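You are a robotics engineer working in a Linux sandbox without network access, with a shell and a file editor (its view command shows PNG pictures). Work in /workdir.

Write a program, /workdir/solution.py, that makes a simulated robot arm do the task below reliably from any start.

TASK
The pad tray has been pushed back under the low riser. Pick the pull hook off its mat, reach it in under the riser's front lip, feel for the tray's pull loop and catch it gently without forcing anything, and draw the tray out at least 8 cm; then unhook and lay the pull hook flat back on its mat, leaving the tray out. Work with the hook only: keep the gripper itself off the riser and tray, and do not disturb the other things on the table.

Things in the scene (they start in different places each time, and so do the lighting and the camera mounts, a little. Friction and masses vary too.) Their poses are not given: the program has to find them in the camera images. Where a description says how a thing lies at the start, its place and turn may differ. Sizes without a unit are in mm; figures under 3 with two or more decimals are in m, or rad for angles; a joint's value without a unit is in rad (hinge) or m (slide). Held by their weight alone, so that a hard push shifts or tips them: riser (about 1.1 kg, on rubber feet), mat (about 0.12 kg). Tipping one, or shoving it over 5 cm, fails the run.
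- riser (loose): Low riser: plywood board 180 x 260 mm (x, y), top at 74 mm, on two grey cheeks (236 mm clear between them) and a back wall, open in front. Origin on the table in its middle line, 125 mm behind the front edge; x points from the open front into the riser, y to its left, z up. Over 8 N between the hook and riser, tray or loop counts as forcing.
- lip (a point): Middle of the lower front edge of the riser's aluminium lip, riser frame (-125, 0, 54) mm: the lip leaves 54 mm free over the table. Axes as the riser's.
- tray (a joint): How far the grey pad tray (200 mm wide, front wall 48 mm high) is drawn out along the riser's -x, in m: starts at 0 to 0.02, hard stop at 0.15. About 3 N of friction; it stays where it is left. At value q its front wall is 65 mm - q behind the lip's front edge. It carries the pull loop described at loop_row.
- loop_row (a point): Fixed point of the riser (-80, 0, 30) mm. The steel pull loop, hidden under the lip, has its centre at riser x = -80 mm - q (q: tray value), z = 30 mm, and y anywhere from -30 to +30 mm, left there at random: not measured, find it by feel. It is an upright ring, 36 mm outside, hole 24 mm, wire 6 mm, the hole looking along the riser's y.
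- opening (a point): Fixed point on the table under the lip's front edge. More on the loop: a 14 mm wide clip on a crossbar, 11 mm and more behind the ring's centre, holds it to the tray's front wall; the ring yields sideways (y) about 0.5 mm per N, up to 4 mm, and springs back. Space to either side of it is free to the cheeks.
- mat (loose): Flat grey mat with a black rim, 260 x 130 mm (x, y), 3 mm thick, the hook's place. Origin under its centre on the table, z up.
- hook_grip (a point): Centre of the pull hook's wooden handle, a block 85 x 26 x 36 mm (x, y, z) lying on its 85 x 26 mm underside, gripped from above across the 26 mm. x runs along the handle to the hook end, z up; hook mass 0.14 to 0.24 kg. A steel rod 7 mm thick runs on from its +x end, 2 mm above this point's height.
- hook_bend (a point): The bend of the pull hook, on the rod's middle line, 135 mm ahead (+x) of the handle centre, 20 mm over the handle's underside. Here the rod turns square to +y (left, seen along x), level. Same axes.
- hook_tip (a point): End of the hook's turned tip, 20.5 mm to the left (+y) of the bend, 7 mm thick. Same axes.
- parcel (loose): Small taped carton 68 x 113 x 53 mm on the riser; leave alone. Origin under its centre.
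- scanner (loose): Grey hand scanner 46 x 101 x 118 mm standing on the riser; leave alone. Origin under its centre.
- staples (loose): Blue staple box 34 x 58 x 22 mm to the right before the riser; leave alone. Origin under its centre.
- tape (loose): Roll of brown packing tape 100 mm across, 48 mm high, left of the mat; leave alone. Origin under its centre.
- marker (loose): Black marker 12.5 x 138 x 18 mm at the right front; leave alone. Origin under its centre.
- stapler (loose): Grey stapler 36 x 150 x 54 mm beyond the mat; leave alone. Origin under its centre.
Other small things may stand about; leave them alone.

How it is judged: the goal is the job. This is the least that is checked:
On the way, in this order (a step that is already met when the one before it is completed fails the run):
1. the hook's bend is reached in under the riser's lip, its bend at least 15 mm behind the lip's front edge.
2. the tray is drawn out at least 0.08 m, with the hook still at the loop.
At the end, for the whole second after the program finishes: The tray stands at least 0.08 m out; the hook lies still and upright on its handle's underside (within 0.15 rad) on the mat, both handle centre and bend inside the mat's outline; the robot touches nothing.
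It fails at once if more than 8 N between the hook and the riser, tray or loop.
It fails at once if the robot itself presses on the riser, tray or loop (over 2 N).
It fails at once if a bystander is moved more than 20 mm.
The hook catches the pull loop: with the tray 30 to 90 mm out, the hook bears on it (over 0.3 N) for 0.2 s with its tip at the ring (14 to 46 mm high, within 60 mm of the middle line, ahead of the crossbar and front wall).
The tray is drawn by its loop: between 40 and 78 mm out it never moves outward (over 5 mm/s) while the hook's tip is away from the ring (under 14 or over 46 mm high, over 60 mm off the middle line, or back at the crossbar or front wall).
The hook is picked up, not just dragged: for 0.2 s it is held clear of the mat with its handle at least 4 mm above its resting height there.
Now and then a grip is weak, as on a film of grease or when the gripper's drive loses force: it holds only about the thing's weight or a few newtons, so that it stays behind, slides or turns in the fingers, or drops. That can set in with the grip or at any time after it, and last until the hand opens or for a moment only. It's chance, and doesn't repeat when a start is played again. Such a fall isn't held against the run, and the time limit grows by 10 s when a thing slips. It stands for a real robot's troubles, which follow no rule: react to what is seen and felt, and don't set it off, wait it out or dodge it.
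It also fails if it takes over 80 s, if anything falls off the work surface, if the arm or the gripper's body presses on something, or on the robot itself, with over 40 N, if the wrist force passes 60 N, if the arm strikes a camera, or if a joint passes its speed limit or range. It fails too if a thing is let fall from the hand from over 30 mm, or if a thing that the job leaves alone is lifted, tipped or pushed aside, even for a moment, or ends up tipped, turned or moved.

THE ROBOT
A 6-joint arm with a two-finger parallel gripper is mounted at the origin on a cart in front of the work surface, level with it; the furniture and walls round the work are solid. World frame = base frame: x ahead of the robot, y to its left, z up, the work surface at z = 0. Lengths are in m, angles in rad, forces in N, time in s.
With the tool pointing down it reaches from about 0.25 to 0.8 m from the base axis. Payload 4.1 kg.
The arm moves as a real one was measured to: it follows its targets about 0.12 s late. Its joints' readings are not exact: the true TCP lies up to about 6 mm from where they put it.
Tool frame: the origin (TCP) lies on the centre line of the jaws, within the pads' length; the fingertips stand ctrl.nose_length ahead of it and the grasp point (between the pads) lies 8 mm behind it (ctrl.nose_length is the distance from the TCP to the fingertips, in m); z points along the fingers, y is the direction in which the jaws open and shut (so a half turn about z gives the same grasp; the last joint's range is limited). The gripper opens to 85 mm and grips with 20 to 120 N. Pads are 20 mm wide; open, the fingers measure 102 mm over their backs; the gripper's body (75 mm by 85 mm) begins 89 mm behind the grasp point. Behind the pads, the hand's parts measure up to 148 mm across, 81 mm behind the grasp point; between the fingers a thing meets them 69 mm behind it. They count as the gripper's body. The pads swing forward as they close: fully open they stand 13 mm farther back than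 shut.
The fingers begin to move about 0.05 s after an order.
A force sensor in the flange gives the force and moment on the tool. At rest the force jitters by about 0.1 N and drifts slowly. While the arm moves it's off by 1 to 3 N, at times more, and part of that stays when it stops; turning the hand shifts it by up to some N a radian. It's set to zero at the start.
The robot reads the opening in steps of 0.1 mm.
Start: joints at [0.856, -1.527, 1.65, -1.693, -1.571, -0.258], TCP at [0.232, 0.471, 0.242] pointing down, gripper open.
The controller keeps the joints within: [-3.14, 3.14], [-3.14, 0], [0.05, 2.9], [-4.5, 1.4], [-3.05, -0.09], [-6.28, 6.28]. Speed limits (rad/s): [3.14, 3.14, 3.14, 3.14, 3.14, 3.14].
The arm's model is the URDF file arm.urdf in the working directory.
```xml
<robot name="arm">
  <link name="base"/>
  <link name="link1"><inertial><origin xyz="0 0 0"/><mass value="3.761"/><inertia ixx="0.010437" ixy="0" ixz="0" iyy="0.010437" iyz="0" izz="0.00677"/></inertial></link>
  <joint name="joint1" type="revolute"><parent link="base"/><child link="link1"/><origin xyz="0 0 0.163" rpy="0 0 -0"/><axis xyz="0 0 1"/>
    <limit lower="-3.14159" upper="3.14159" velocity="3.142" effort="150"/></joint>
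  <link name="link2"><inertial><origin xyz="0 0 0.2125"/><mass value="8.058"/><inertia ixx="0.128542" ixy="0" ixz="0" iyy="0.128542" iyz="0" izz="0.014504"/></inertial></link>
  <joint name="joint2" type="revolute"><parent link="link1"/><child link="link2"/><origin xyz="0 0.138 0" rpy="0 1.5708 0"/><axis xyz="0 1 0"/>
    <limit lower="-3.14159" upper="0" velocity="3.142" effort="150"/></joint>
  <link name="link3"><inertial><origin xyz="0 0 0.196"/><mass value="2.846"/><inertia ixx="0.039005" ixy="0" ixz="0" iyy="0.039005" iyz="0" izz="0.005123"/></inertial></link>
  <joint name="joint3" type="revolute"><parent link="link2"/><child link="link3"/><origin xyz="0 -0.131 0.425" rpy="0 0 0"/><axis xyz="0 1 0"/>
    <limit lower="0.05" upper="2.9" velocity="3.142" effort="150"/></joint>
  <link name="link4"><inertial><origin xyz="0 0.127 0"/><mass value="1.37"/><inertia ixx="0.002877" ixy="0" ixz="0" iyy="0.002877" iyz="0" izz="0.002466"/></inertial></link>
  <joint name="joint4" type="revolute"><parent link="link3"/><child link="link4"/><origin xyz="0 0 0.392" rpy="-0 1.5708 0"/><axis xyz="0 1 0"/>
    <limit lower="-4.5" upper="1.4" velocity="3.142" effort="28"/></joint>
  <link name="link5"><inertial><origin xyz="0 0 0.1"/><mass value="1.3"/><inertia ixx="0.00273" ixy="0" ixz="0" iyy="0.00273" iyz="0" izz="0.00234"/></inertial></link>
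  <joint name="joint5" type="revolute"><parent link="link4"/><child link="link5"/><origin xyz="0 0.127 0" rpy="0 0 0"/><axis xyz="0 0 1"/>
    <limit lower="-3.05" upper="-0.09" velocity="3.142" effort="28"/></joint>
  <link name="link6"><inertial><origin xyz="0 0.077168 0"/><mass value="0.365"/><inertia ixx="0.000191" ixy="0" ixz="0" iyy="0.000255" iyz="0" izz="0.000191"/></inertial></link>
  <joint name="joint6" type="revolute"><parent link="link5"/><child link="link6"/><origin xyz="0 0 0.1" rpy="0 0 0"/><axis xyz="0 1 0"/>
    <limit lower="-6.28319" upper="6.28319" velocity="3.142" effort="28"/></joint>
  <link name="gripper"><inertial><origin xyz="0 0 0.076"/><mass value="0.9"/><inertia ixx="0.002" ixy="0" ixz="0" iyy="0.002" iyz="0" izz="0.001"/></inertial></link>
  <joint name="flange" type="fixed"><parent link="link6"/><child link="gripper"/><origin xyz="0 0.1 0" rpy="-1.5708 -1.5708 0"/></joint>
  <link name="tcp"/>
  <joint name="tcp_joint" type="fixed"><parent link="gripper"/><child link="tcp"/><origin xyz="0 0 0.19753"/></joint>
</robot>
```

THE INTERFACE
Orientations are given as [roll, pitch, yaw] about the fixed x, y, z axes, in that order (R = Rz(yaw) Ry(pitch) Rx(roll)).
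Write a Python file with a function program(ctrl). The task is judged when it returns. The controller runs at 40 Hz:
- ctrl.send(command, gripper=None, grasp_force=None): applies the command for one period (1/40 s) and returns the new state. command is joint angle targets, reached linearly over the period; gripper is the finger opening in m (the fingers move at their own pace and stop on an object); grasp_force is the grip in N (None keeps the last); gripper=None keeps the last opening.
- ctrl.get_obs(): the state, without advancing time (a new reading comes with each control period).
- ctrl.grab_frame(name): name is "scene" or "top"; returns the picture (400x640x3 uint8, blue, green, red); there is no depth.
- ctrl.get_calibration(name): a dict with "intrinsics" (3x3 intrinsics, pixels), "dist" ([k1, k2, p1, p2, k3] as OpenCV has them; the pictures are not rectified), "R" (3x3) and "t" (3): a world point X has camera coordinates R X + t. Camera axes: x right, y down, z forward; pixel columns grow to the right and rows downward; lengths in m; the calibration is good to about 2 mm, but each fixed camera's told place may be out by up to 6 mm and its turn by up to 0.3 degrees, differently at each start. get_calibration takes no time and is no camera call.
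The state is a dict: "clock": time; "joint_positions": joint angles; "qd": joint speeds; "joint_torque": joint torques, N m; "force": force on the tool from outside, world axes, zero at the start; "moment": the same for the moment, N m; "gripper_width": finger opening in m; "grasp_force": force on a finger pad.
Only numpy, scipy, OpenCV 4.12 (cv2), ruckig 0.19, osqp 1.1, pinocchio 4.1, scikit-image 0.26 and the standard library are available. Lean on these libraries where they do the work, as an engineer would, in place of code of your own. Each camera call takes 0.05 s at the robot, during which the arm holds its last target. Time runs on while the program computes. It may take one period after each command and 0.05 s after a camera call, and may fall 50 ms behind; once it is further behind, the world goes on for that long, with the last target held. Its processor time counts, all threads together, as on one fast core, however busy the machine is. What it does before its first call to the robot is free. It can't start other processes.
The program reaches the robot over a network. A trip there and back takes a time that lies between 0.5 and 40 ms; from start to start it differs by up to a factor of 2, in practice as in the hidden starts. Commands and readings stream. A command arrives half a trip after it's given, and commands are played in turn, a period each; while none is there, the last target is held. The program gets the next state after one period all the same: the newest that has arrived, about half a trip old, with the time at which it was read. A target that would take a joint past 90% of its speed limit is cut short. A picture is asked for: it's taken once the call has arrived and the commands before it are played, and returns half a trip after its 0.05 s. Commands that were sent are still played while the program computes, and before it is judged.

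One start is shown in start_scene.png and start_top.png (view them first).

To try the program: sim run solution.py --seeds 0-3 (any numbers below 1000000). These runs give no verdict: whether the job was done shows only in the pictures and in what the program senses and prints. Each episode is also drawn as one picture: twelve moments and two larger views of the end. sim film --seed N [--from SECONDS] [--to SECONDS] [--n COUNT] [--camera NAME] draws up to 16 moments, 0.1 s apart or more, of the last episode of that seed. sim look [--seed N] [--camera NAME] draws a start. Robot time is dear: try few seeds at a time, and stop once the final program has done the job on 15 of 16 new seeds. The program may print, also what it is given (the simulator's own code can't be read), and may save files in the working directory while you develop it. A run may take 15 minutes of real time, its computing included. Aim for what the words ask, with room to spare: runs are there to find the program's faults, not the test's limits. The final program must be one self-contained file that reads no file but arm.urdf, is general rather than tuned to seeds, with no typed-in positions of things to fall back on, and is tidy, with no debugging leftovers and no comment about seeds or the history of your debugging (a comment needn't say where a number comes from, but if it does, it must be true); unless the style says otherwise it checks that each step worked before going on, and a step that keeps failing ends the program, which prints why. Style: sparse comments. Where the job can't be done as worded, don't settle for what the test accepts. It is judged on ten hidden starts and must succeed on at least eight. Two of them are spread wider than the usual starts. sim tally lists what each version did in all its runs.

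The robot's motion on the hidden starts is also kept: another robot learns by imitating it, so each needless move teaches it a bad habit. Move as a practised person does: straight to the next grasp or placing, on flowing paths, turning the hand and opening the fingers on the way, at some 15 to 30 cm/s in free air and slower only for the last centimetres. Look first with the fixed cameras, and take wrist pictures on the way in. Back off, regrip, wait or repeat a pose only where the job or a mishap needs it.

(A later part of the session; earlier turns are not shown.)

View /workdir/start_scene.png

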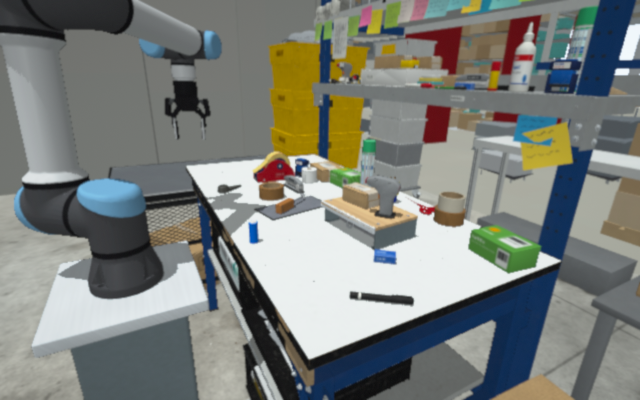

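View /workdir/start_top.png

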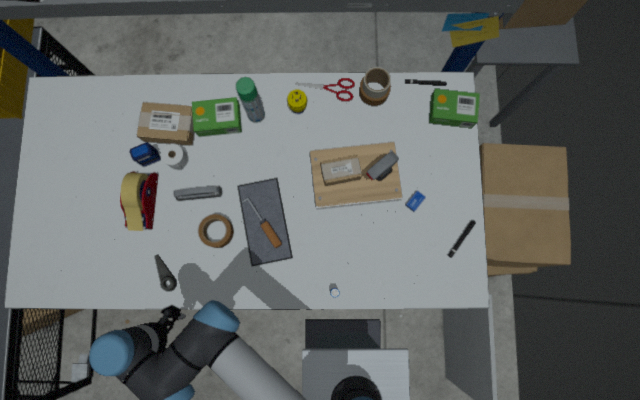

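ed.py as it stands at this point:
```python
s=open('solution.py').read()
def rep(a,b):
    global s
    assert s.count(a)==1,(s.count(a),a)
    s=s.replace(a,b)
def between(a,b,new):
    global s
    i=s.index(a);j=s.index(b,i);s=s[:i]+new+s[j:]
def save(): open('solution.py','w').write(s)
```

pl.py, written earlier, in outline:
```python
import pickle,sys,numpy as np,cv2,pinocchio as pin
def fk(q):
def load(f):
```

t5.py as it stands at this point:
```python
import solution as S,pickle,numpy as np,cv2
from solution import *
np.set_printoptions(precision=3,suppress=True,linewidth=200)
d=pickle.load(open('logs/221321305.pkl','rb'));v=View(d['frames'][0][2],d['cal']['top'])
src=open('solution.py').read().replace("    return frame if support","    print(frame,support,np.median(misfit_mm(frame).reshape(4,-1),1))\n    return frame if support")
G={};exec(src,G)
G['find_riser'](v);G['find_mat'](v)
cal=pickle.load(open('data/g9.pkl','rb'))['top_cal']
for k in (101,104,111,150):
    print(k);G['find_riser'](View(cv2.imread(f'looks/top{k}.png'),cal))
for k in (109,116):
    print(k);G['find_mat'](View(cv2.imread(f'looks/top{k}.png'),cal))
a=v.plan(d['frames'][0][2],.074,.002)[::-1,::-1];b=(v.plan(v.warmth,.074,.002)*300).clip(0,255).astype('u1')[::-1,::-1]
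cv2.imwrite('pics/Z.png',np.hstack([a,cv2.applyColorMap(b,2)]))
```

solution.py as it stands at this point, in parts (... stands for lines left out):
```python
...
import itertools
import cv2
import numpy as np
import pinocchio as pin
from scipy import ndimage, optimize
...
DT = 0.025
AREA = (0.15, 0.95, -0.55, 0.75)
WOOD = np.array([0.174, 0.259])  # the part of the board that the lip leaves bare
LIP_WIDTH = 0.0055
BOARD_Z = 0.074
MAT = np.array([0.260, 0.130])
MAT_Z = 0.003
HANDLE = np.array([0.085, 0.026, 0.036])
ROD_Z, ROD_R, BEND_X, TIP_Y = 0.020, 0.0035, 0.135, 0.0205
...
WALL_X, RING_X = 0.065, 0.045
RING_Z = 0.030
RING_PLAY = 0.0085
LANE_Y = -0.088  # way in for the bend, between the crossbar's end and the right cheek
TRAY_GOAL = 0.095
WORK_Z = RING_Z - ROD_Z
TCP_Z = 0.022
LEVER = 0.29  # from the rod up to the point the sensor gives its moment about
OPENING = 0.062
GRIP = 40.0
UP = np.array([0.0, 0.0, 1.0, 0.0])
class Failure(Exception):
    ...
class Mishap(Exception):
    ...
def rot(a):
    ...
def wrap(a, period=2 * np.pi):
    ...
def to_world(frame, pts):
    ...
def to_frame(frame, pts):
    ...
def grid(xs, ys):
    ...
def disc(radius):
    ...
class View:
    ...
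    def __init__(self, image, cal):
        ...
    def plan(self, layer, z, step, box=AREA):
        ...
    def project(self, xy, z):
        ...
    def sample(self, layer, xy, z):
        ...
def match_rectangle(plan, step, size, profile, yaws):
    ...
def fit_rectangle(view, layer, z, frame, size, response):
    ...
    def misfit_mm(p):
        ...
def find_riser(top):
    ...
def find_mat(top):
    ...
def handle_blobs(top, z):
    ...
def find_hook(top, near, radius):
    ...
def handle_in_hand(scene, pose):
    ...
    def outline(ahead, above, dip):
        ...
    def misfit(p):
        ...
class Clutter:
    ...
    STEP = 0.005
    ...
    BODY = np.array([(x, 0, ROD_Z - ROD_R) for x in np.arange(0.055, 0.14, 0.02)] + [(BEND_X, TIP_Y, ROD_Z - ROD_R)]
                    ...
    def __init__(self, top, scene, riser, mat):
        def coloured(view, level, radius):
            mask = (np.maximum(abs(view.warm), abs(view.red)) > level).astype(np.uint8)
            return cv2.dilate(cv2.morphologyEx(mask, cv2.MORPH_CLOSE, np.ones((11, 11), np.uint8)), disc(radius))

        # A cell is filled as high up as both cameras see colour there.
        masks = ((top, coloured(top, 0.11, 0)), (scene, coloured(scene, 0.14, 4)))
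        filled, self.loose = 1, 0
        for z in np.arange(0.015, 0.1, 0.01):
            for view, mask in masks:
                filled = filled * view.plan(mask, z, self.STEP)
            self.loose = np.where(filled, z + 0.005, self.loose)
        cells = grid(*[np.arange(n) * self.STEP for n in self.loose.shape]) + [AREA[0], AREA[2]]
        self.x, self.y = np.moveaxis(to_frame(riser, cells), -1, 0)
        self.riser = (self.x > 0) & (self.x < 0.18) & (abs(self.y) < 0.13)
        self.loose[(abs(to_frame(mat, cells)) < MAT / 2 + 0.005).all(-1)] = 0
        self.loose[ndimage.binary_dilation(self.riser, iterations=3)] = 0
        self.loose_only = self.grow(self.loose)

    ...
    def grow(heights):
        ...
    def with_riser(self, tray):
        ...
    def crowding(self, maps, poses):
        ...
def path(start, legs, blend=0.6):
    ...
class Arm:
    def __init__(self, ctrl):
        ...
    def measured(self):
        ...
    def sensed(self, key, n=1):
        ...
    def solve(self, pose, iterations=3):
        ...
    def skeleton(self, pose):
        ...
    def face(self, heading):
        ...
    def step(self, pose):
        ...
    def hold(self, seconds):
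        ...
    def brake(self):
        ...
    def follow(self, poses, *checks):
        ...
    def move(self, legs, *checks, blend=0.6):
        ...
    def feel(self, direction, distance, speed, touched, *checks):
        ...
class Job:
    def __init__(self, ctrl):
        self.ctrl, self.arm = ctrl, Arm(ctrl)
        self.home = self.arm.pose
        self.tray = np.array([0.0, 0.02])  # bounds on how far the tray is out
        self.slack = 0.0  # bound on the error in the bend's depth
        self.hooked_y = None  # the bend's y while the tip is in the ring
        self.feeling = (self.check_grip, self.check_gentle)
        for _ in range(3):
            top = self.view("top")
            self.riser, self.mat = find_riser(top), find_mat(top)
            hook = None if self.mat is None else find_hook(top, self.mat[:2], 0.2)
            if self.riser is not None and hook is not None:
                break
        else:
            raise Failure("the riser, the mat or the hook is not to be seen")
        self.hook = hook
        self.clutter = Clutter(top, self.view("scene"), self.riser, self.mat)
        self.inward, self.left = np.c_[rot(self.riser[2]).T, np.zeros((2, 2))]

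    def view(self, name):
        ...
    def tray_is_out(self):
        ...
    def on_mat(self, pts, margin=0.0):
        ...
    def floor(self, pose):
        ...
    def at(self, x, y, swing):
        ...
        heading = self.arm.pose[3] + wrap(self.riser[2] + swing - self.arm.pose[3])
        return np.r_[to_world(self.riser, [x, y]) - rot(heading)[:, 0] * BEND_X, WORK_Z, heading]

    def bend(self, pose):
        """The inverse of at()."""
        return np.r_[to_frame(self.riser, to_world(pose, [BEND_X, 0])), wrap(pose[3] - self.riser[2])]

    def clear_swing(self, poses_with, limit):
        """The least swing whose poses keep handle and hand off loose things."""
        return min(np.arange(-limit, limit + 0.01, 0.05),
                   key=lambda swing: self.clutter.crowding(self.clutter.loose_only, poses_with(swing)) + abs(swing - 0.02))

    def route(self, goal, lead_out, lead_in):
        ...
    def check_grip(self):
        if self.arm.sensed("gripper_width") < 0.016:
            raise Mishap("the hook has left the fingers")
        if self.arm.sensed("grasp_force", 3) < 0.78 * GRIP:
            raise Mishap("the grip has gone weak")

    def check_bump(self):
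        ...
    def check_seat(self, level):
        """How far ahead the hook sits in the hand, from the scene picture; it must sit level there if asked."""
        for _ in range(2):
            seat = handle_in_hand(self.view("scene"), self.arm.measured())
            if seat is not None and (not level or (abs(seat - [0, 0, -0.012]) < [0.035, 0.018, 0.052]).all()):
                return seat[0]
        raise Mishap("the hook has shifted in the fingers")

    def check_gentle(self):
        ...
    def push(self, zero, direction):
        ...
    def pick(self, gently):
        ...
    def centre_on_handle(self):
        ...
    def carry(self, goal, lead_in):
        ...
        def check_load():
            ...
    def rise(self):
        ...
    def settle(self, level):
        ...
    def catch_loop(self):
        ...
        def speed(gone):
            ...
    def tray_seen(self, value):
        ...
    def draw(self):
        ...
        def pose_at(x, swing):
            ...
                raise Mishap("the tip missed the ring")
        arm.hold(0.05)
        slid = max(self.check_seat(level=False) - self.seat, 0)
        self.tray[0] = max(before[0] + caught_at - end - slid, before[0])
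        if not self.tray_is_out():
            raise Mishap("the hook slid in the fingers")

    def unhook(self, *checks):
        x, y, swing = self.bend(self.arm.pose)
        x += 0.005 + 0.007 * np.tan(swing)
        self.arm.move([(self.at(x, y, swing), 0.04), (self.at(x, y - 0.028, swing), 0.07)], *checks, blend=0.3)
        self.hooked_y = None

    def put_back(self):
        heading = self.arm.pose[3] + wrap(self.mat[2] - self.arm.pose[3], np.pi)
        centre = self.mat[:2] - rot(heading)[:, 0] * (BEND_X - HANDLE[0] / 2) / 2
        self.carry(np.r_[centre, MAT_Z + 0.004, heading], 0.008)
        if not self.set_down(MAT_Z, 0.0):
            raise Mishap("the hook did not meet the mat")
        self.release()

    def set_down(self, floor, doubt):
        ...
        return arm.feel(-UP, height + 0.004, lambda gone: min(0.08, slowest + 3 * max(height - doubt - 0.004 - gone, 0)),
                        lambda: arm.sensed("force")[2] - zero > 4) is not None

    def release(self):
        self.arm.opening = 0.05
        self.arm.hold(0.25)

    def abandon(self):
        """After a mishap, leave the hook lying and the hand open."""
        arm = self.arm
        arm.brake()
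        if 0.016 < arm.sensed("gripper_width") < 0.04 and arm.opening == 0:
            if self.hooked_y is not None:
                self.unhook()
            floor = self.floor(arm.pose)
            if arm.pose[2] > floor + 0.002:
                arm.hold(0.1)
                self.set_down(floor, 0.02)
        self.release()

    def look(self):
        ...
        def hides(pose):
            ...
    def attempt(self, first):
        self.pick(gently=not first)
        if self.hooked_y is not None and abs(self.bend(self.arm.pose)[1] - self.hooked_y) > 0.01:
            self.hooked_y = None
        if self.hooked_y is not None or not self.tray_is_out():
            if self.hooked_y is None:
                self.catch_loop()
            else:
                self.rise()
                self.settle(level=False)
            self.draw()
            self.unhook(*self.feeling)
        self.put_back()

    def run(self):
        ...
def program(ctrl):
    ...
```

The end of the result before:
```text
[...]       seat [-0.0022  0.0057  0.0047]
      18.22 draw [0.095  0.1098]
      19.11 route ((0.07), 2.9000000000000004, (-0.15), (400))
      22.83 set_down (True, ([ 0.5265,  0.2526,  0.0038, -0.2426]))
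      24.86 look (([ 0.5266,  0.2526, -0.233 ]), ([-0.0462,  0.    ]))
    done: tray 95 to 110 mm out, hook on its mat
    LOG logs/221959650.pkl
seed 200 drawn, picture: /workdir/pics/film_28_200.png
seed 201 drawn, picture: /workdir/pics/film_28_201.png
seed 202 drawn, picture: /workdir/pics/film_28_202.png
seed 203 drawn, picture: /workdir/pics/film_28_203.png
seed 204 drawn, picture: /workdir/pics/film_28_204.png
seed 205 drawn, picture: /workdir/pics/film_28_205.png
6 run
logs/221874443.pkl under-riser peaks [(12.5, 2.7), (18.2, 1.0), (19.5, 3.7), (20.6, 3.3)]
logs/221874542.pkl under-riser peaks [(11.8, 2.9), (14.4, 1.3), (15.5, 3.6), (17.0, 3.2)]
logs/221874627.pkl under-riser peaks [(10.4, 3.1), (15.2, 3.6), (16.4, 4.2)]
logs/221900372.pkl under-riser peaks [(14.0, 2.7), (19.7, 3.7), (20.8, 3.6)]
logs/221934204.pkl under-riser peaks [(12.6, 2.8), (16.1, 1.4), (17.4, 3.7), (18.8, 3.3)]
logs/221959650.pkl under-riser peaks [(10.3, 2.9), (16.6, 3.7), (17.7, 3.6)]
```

```bash
cd /workdir; python3 - <<'E'
from ed import *
between("        def coloured","        filled, self.loose",'''        def coloured(view, level):
            return (np.maximum(abs(view.warm), abs(view.red)) > level).astype(np.uint8)

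        # A cell is filled as high up as both cameras see colour there; the side view is widened for their mismatch.
        masks = ((top, cv2.morphologyEx(coloured(top, 0.11), cv2.MORPH_CLOSE, np.ones((11, 11), np.uint8))),
                 (scene, cv2.dilate(coloured(scene, 0.14), np.ones((6, 11), np.uint8), anchor=(5, 4))))
''')
save()
E
python3 t3.py | sed -n 2,13p
cat > audit.py <<'E'
from pl import *
import solution as S
np.set_printoptions(precision=3,suppress=True,linewidth=220)
O=[]
for f in sys.argv[1:]:
    d=load(f);a=d['frames'][0][2];b=d['frames'][-2][2];v=S.View(a,d['cal']['top']);w=S.View(b,d['cal']['top'])
    r=S.find_riser(v);r2=S.find_riser(w);m=S.find_mat(v);m2=S.find_mat(w)
    def glue(v):
        p=v.plan(-v.warm,.06,.001,(.28,.36,.02,.1)).clip(0.05,.2)-.05
        return np.array(S.ndimage.center_of_mass(p))*.001+[.28,.02]
    g=glue(v);yaw=[]
    for q in d['joint_positions']:
        fk(q);R=D.oMf[I].rotation;yaw.append(np.arctan2(R[1,0],R[0,0]))
    yaw=np.array(yaw);e=g-d['pos'][:,:2];x=e[:,0]*np.cos(yaw)+e[:,1]*np.sin(yaw);y=-e[:,0]*np.sin(yaw)+e[:,1]*np.cos(yaw)
    def box(hx,hy,z): return np.sqrt(np.maximum(np.hypot((abs(x)-hx).clip(0),(abs(y)-hy).clip(0))-.013,0)**2+(d['pos'][:,2]+z-.065).clip(0)**2).min()
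    M_=d['moment'];F=np.hypot(*(M_-np.median(M_,0))[:,:2].T)/.28;near=(d['cmd'][:,1]<r[1]+.13)&(d['gripper_width']<.03)&(d['cmd'][:,2]>.028)
    print(f,'riser moved',None if r2 is None else ((r2-r)*1e3).round(1),'mat',None if m2 is None else ((m2-m)*1e3).round(1),'glue moved',((glue(w)-g)*1e3).round(1),'gap handle %.0f fingers %.0f'%(box(.0425,.013,-.022)*1e3,min(box(.012,.022,-.011),box(.015,.04,.025))*1e3),'peakF %.1f'%F[near].max())
    im=cv2.resize(b,None,fx=2,fy=2,interpolation=cv2.INTER_CUBIC)
    for yy in (-.125,.125): # where the front wall's top would be at 80 mm out
        cv2.polylines(im,[((v.project(S.to_world(r,[[-.015,yy*.83],[-.015,yy*1.1]]),.048)+.25)*2).round().astype('i4')],False,(0,0,255),1)
    df=cv2.resize(cv2.absdiff(a,b),None,fx=2,fy=2)*2
    O.append(np.vstack([im[230:630,360:960],cv2.resize(df[130:630,210:960],(600,400))]) if len(sys.argv)<8 else im[230:630,360:960])
n=3
O+=[O[0]*0]*(-len(O)%n);cv2.imwrite('pics/A.png',np.vstack([np.hstack(O[i:i+n]) for i in range(0,len(O),n)]))
E
python3 audit.py $(grep -o 'logs/.*pkl' out.txt)
cat > fault.py <<'E'

# test wrapper only: loosen the fingers at a chosen moment
_F=dict(at=None)
_send=_Spy.send
def _fsend(s,q,gripper=None,grasp_force=None):
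    n=len(s.rows); _F['n']=n
    on=_F['at'] is not None and _F['at']<=n<_F['at']+DUR/DT and gripper==0
    o=_send(s,q,WIDTH if on else gripper,grasp_force)
    if FAKE and _F['at'] is not None and _F['at']<=n<_F['at']+DUR/DT+5 and gripper==0: o=dict(o,gripper_width=.024,grasp_force=40.)
    return o
_Spy.send=_fsend
_m=getattr(Job,PHASE)
def _w(s,*a,**k):
    if _F['at'] is None: _F['at']=_F['n']+DELAY/DT
    return _m(s,*a,**k)
setattr(Job,PHASE,_w)
E
cat > inj.sh <<'E'
(cat solution.py log.py; echo "PHASE='$2';DELAY=$3;WIDTH=$4;DUR=$5;FAKE=$6"; cat fault.py) > devf.py
sim run devf.py --seeds $1-$1 | sed 's/np.float64//g;s/np.int64//g;s/array//g' | tee -a inj.txt
E
rm -f inj.txt; sh inj.sh 210 draw 0.9 0.028 1.1 1; sh inj.sh 211 catch_loop 1.7 0.034 0.3 1;  sh inj.sh 212 put_back 1.6 0.034 0.3 1
```

View /workdir/pics/A.png

```text
0 0.10000000000000002 26 0.06563623100000004
1 0.08000000000000002 28 0.06852552299999992
2 0.07 27 0.06752731200000017
3 0.07 25 0.06408895999999942
4 0.08000000000000002 26 0.0651535299999999
5 0.08000000000000002 26 0.06793192200000053
6 0.08000000000000002 26 0.0693255439999998
7 0.07 28 0.07216074599999978
8 0.08000000000000002 28 0.07095783499999975
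9 0.07 27 0.06822984200000004
10 0.08000000000000002 26 0.06679374099999968
11 0.07 25 0.06832025399999964
logs/221874443.pkl riser moved [ 1.1 -0.3  3.6] mat [-0.  -0.   0.3] glue moved [-0.1 -0.1] gap handle 28 fingers 39 peakF 3.7
logs/221874542.pkl riser moved [-1.5  0.1 -1.6] mat [-0.  -0.   0.7] glue moved [0.1 0.1] gap handle 36 fingers 61 peakF 3.6
logs/221874627.pkl riser moved [ 0.   0.2 -3.1] mat [0.  0.  0.1] glue moved [0.2 0.2] gap handle 32 fingers 29 peakF 4.2
logs/221900372.pkl riser moved [ 0.1 -0.2  1.9] mat [ 0.2  0.2 -1.7] glue moved [-0.1 -0. ] gap handle 30 fingers 31 peakF 3.7
logs/221934204.pkl riser moved [ 0.3 -0.4  4.8] mat [ 0.1 -0.   0.1] glue moved [ 0.3 -0.9] gap handle 39 fingers 69 peakF 3.7
logs/221959650.pkl riser moved [-0.5 -0.  -0.1] mat [-0.1  0.1  0.5] glue moved [ 0.2 -0.5] gap handle 92 fingers 114 peakF 3.7
seed 210: ran (49.7 s, 0.06 s of it while the program computed)
  peaks (forces smoothed over 0.04 s; joint_speed as a share of its limit): {'wrist_N': 12.05, 'joint_speed': 0.58}
  printed:
      0.00 __init__ (([ 0.6482, -0.0847,  0.0359]), ([ 0.4692,  0.3083, -0.0238]), ([ 0.4363,  0.3234, -0.469 ]))
      3.25 pick ((0.02407), ([ 0.4363,  0.3234,  0.003 , -0.469 ]))
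      3.25 clear_swing ((-0.0), (0))
      3.25 route ((0.045), 3.6750000000000003, (0.5), (0))
      seat [-0.0092  0.0058  0.0039]
      10.42 tray_seen ((0.0134), ([0.0039, 0.02  ]))
      16.49 catch_loop [0.0326 0.0218 0.    ]
      16.49 clear_swing ((-0.0), (0))
      17.09 tray_seen ((0.0123), ([0.0028, 0.02  ]))
    17.8 s: the hook is no longer pulling the tray
      19.04 set_down (True, ([ 0.5005, -0.0962,  0.0106,  0.0359]))
      20.89 look (([ 0.5339, -0.1015,  0.1033]), ([ 0.0744, -0.4081]))
      24.71 pick ((0.023925000000000002), ([ 0.5331, -0.093 ,  0.    ,  0.1033]))
      24.71 clear_swing ((-0.0), (0))
      seat [-0.005   0.0057 -0.0135]
      32.90 tray_seen ((0.0277), ([0.0221, 0.0334]))
      38.98 catch_loop [ 0.0183  0.0218 -0.    ]
      38.98 clear_swing ((-0.0), (0))
      39.60 tray_seen ((0.0271), ([0.0215, 0.0327]))
      seat [-0.0044  0.0058 -0.0138]
      40.98 draw [0.0944 0.1062]
      41.87 route ((0.07), 3.45, (-0.06), (400))
      46.19 set_down (True, ([ 0.423 ,  0.3094,  0.0036, -0.0238]))
      48.22 look (([ 0.4227,  0.2981, -0.0197]), ([-0.0462, -0.0113]))
    done: tray 94 to 106 mm out, hook on its mat
    LOG logs/222081453.pkl
seed 210 drawn, picture: /workdir/pics/film_29_210.png
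1 run
seed 211: ran (32.97 s, 0.06 s of it while the program computed)
  peaks (forces smoothed over 0.04 s; joint_speed as a share of its limit): {'wrist_N': 12.95, 'joint_speed': 0.23}
  printed:
      0.00 __init__ (([ 0.5741, -0.0789,  0.0408]), ([0.4918, 0.256 , 0.0383]), ([0.4419, 0.2759, 0.1837]))
      3.25 pick ((0.02407), ([0.4419, 0.2759, 0.003 , 0.1837]))
      3.25 clear_swing ((-0.0), (0))
      3.25 route ((0.045), 3.45, (-0.14), (8))
    5.4 s: the grip has gone weak
      7.22 look (([0.4005, 0.0671, 0.1458]), ([-0.0985, -0.1853]))
      11.13 pick ((0.02407), ([0.4005, 0.0671, 0.    , 0.1458]))
      11.13 clear_swing ((-0.0), (0))
      11.13 route ((0.045), 2.5500000000000003, (-0.11), (0))
      seat [-0.0018 -0.0037 -0.0082]
      17.22 tray_seen ((0.0093), ([0.0034, 0.0152]))
      22.24 catch_loop [ 0.0367  0.0008 -0.    ]
      22.24 clear_swing ((-0.0), (0))
      22.89 tray_seen ((0.0091), ([0.0032, 0.0151]))
      seat [-0.0018 -0.0042 -0.0057]
      24.52 draw [0.095  0.1069]
      25.43 route ((0.07), 3.3000000000000003, (-0.0), (400))
      29.48 set_down (True, ([0.4455, 0.2543, 0.0042, 0.0383]))
      31.50 look (([0.4455, 0.2516, 0.0504]), ([-0.0464, -0.0026]))
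    done: tray 95 to 107 mm out, hook on its mat
    LOG logs/222173009.pkl
seed 211 drawn, picture: /workdir/pics/film_30_211.png
1 run
seed 212: ran (32.0 s, 0.06 s of it while the program computed)
  peaks (forces smoothed over 0.04 s; joint_speed as a share of its limit): {'wrist_N': 8.97, 'joint_speed': 0.22}
  printed:
      0.00 __init__ (([0.632 , 0.0499, 0.0834]), ([0.4248, 0.3368, 0.079 ]), ([0.3642, 0.3635, 0.246 ]))
      2.90 pick ((0.02407), ([0.3642, 0.3635, 0.003 , 0.246 ]))
      2.90 clear_swing ((-0.0), (0))
      2.90 route ((0.045), 3.35, (-0.16), (0))
      seat [-0.0037 -0.0005  0.0161]
      9.71 tray_seen ((0.0106), ([0.0041, 0.0171]))
      14.46 catch_loop [ 0.0354 -0.0047  0.    ]
      14.46 clear_swing ((-0.0), (0))
      15.11 tray_seen ((0.0104), ([0.004 , 0.0169]))
      seat [-0.0034 -0.0006  0.0035]
      16.73 draw [0.0946 0.1079]
      17.64 route ((0.07), 3.1500000000000004, (-0.0), (400))
    19.7 s: the grip has gone weak
      21.54 look (([ 0.3896,  0.2043, -0.0856]), ([-0.0456, -0.1293]))
      25.52 pick ((0.023925000000000002), ([ 0.3896,  0.2043,  0.    , -0.0856]))
      25.52 route ((0.045), 2.1750000000000003, (0.16), (0))
      28.50 set_down (True, ([0.3787, 0.3332, 0.004 , 0.079 ]))
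      30.52 look (([0.3788, 0.3329, 0.0769]), ([-0.0461, -0.0003]))
    done: tray 95 to 108 mm out, hook on its mat
    LOG logs/222272319.pkl
seed 212 drawn, picture: /workdir/pics/film_31_212.png
1 run
```

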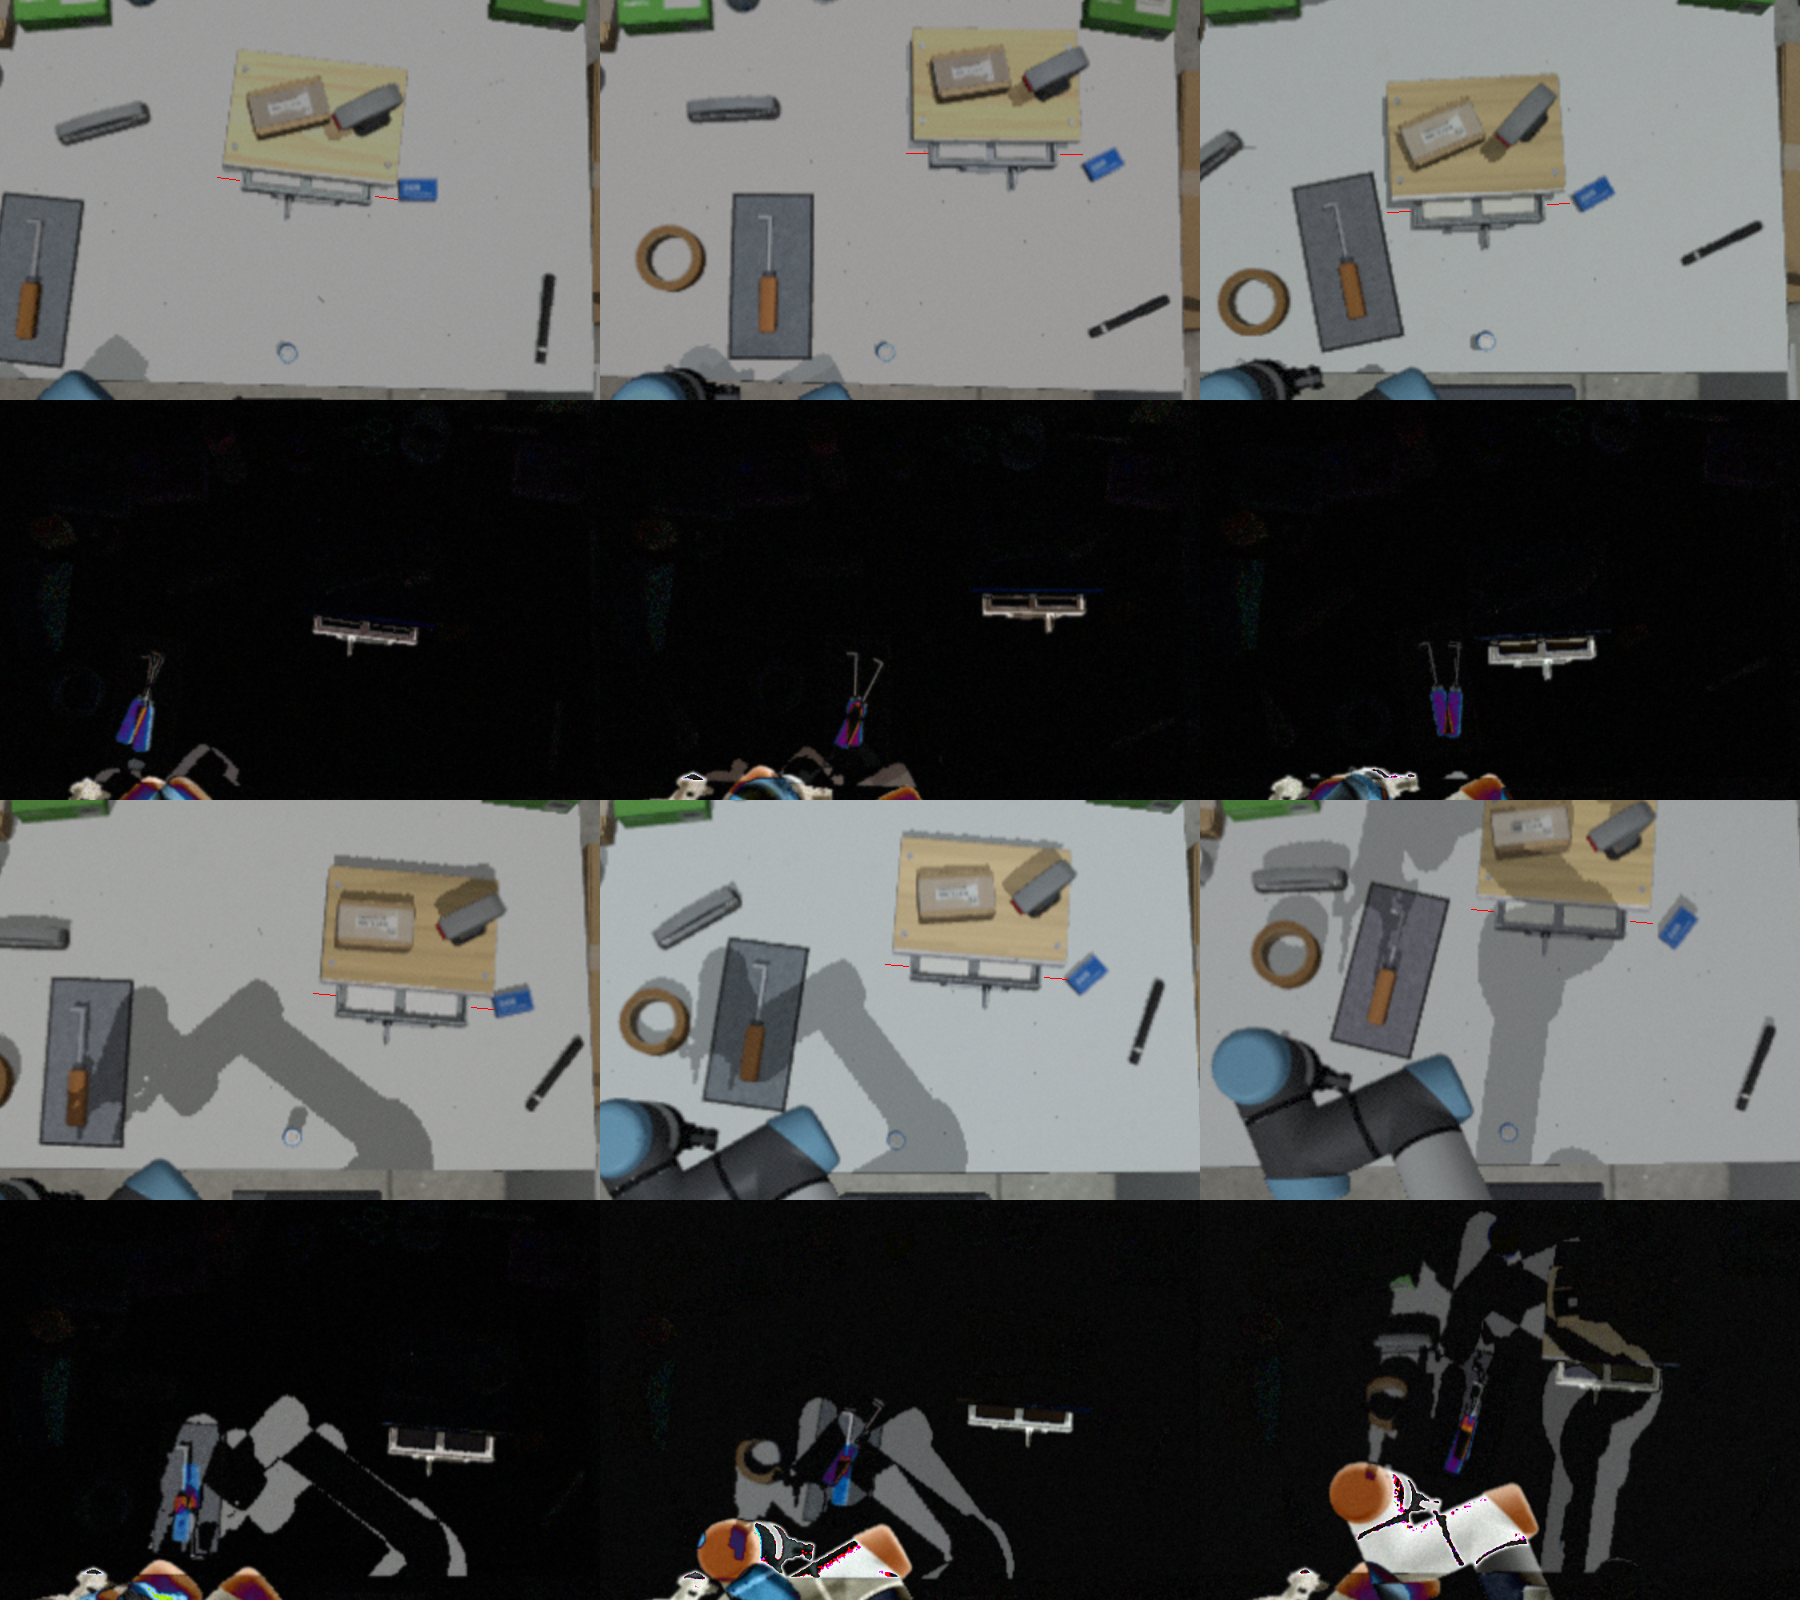

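```bash
cd /workdir; python3 - <<'E'
from ed import *
rep("        self.hooked_y = None  # the bend's y while the tip is in the ring\n","        self.hooked_y = None  # the bend's y with the tip through the ring, once felt\n")
rep("    def clear_swing","""    def in_ring(self, within):
        \"\"\"Whether the bend is at the ring, no farther to the right of its hooked place than the given distance.\"\"\"
        x, y, _ = self.bend(self.arm.pose)
        return (self.hooked_y is not None and -within < y - self.hooked_y < 0.01
                and x > RING_X - self.tray[1] - 0.025 and self.arm.pose[2] < WORK_Z + 0.015)

    def clear_swing""")
between("    def unhook","    def put_back",'''    def unhook(self, *checks):
        x, y, swing = self.bend(self.arm.pose)
        if self.in_ring(0.008):
            x += 0.005 + 0.007 * np.tan(swing)
        self.arm.move([(self.at(x, y, swing), 0.04), (self.at(x, self.hooked_y - 0.028, swing), 0.07)],
                      *checks, blend=0.3)

''')
rep("""            if self.hooked_y is not None:
                self.unhook()
""","""            if self.in_ring(0.02):
                self.unhook()
            elif arm.pose[2] > WORK_Z + 0.02:
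                self.move_over_free_spot()
""")
rep("    def abandon",'''    def move_over_free_spot(self):
        maps = self.clutter.with_riser(self.tray[1])

        def cost(d):
            spot = np.r_[self.arm.pose[:2] + d, 0, self.arm.pose[3]]
            return self.clutter.crowding(maps, [spot]) + np.linalg.norm(d) + 100 * (spot[0] < min(self.arm.pose[0], 0.35))

        shift = min(grid(*[np.arange(-4, 5) * 0.025] * 2).reshape(-1, 2), key=cost)
        if shift.any():
            self.arm.move([(self.arm.pose + np.r_[shift, 0, 0], 0.15)], blend=0.4)

    def abandon''')
between("        if self.hooked_y is not None and abs(","        self.put_back()",'''        if self.in_ring(0.008):
            self.rise()
            self.settle(level=False)
            self.draw()
        elif not self.tray_is_out():
            self.catch_loop()
            self.draw()
        elif self.in_ring(0.024):
            self.rise()
            self.settle(level=False)
        if self.in_ring(0.024):
            self.unhook(*self.feeling)
''')
rep("(abs(seat - [0, 0, -0.012]) < [0.035, 0.018, 0.052]).all()","(abs(seat - [0, 0, -0.01]) < [0.035, 0.018, 0.06]).all()")
rep("""        if self.arm.sensed("gripper_width") < 0.016:
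            raise Mishap("the hook has left the fingers")
        if self.arm.sensed("grasp_force", 3) < 0.78 * GRIP:
            raise Mishap("the grip has gone weak")
""","""        if self.arm.sensed("gripper_width") < 0.016 or self.arm.sensed("grasp_force", 3) < 0.78 * GRIP:
            raise Mishap("the hook is slipping from the fingers")
""")
save()
E
cat > t7.py <<'E'
from solution import *
import pickle
cal=pickle.load(open('data/g9.pkl','rb'))['top_cal'];D=[]
for k in range(100,180):
    v=View(cv2.imread(f'looks/top{k}.png'),cal);m=find_mat(v);h=find_hook(v,m[:2],.2)
    p=np.argwhere(v.plan(v.warmth,.04,.002)>.25)*.002+[AREA[0],AREA[2]];q=to_frame(h,p);q=q[(abs(q[:,0])<.025)&(abs(q[:,1])>.028)]
    D.append(abs(q[:,1]).min() if len(q) else 1)
print(np.sort(D)[:12].round(3))
E
python3 t7.py; rm inj.txt; sh inj.sh 213 draw 1.3 0.05 0.9 1; sh inj.sh 214 catch_loop 0.1 0.0275 0.5 1; sh inj.sh 154 draw 1.6 0.028 0.15 1
```

```text
[0.058 0.064 0.065 0.067 0.072 0.072 0.073 0.074 0.074 0.074 0.075 0.077]
seed 213: ran (62.8 s, 0.12 s of it while the program computed)
  peaks (forces smoothed over 0.04 s; joint_speed as a share of its limit): {'wrist_N': 15.9, 'joint_speed': 0.33}
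  printed:
      0.00 __init__ (([ 0.6418, -0.0288, -0.0317]), ([ 0.4782,  0.3398, -0.2457]), ([ 0.413 ,  0.3714, -0.2384]))
      3.10 pick ((0.02407), ([ 0.413 ,  0.3714,  0.003 , -0.2384]))
      3.10 clear_swing ((-0.0), (0))
      3.10 route ((0.045), 3.6, (0.21), (0))
      seat [ 0.0061 -0.0053 -0.0143]
      10.71 tray_seen ((0.0072), ([0.0003, 0.014 ]))
      14.68 catch_loop [ 0.0388 -0.0202  0.    ]
      14.68 clear_swing ((-0.0), (0))
      15.33 tray_seen ((0.0071), ([0.0002, 0.0139]))
    16.4 s: the hook is no longer pulling the tray
      17.63 set_down (True, ([ 0.4731, -0.0717,  0.0106, -0.0317]))
      19.48 look (([ 0.513 , -0.0676,  0.0365]), ([ 0.1327, -0.3867]))
      23.57 pick ((0.023925000000000002), ([ 0.5131, -0.0707,  0.    ,  0.0365]))
      23.57 clear_swing ((-0.0), (0))
      seat [ 0.0021 -0.0086  0.0466]
      31.74 tray_seen ((0.0367), ([0.0311, 0.0423]))
      34.87 catch_loop [ 0.0093 -0.0372  0.    ]
      34.87 clear_swing ((-0.0), (0))
    36.2 s: the tip missed the ring
      38.02 set_down (True, ([ 0.4923, -0.0893,  0.0065, -0.0317]))
      39.89 look (([ 0.4901, -0.0863, -0.0236]), ([ 0.1151, -0.4104]))
      43.88 pick ((0.023925000000000002), ([ 0.49  , -0.0892,  0.    , -0.0236]))
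      43.88 clear_swing ((-0.0), (0))
      seat [ 0.0027 -0.0057 -0.0256]
      48.20 tray_seen ((0.0371), ([0.032 , 0.0422]))
      52.17 catch_loop [ 0.0089 -0.0202  0.    ]
      52.17 clear_swing ((-0.0), (0))
      52.83 tray_seen ((0.0369), ([0.0318, 0.042 ]))
      seat [ 0.0025 -0.0054 -0.0264]
      54.05 draw [0.095  0.1051]
      54.93 route ((0.07), 3.5, (-0.21), (400))
      59.23 set_down (True, ([ 0.4334,  0.351 ,  0.004 , -0.2457]))
      61.26 look (([ 0.4308,  0.3526, -0.2476]), ([-0.0492,  0.0009]))
    done: tray 95 to 105 mm out, hook on its mat
    LOG logs/222463674.pkl
seed 213 drawn, picture: /workdir/pics/film_32_213.png
1 run
seed 214: ran (41.66 s, 0.07 s of it while the program computed)
  peaks (forces smoothed over 0.04 s; joint_speed as a share of its limit): {'wrist_N': 42.32, 'joint_speed': 0.33}
  printed:
      0.00 __init__ (([ 0.6221, -0.0286,  0.1207]), ([ 0.477 ,  0.3557, -0.29  ]), ([ 0.4352,  0.3762, -0.3411]))
      3.21 pick ((0.02407), ([ 0.4352,  0.3762,  0.003 , -0.3411]))
      3.21 clear_swing ((-0.0), (0))
      3.21 route ((0.045), 3.725, (0.46), (0))
    6.8 s: bumped into something
      7.21 set_down (True, ([ 0.4697, -0.1357,  0.012 ,  0.1207]))
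      9.06 look (([ 0.4703, -0.1383,  0.1304]), ([ 0.1349, -0.4753]))
      13.07 pick ((0.023925000000000002), ([ 0.47  , -0.136 ,  0.    ,  0.1304]))
      13.07 clear_swing ((-0.0), (0))
      seat [ 0.0013 -0.0104  0.1388]
      seat [ 0.0012 -0.0104  0.1361]
    14.5 s: the hook has shifted in the fingers
      15.56 set_down (True, ([ 0.4737, -0.1352,  0.0067,  0.1207]))
      17.43 look (([ 0.473 , -0.1376,  0.1224]), ([ 0.1373, -0.4739]))
      21.45 pick ((0.023925000000000002), ([ 0.4727, -0.1353,  0.    ,  0.1224]))
      21.45 clear_swing ((-0.0), (0))
      seat [ 0.0032 -0.0058  0.0154]
      25.52 tray_seen ((0.0159), ([0.0109, 0.02  ]))
      30.69 catch_loop [0.0301 0.0036 0.    ]
      30.69 clear_swing ((-0.0), (0))
      31.34 tray_seen ((0.0155), ([0.0105, 0.02  ]))
      seat [ 0.0033 -0.006   0.0092]
      32.87 draw [0.0949 0.1045]
      33.76 route ((0.07), 3.6, (-0.41), (400))
      38.13 set_down (True, ([ 0.4326,  0.369 ,  0.0042, -0.29  ]))
      40.16 look (([ 0.4318,  0.3647, -0.294 ]), ([-0.0459, -0.0043]))
    done: tray 95 to 104 mm out, hook on its mat
    LOG logs/222571441.pkl
seed 214 drawn, picture: /workdir/pics/film_33_214.png
1 run
seed 154: ran (43.11 s, 0.06 s of it while the program computed)
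  peaks (forces smoothed over 0.04 s; joint_speed as a share of its limit): {'wrist_N': 14.05, 'joint_speed': 0.26}
  printed:
      0.00 __init__ (([ 0.542 ,  0.1315, -0.0862]), ([0.4363, 0.4238, 0.2261]), ([0.4034, 0.3865, 0.3875]))
      2.98 pick ((0.02407), ([0.4034, 0.3865, 0.003 , 0.3875]))
      2.98 clear_swing ((0.25), (0))
      2.98 route ((0.095), 3.725, (-0.22), (18))
      seat [ 0.0073 -0.0038  0.0025]
      10.04 tray_seen ((0.0146), ([0.0053, 0.02  ]))
      14.39 catch_loop [ 0.034  -0.0093  0.25  ]
      14.39 clear_swing ((-0.2), (0))
      15.12 tray_seen ((0.0133), ([0.0041, 0.02  ]))
      seat [ 0.0262 -0.0154 -0.0347]
    16.7 s: the hook slid in the fingers
      18.05 set_down (True, ([ 0.3453,  0.138 ,  0.0104, -0.2862]))
      19.90 look (([ 0.3602,  0.1334, -0.2763]), ([-0.1393, -0.266 ]))
      23.48 pick ((0.02407), ([ 0.3602,  0.1334,  0.    , -0.2763]))
      23.48 clear_swing ((-0.25), (135))
      seat [ 0.0092 -0.006  -0.0127]
      29.69 tray_seen ((0.0868), ([0.0801, 0.0935]))
      34.09 catch_loop [-0.0433 -0.0128 -0.25  ]
      34.09 clear_swing ((-0.05), (0))
      34.82 tray_seen ((0.0906), ([0.0839, 0.0935]))
      seat [ 0.0104 -0.0065 -0.0097]
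      35.19 draw [0.0938 0.1046]
      36.06 route ((0.07), 2.9000000000000004, (0.53), (400))
      39.61 set_down (True, ([0.3912, 0.4134, 0.0047, 0.2261]))
      41.63 look (([0.3909, 0.4172, 0.2151]), ([-0.0458,  0.0038]))
    done: tray 94 to 105 mm out, hook on its mat
    LOG logs/222620591.pkl
seed 154 drawn, picture: /workdir/pics/film_34_154.png
1 run
```

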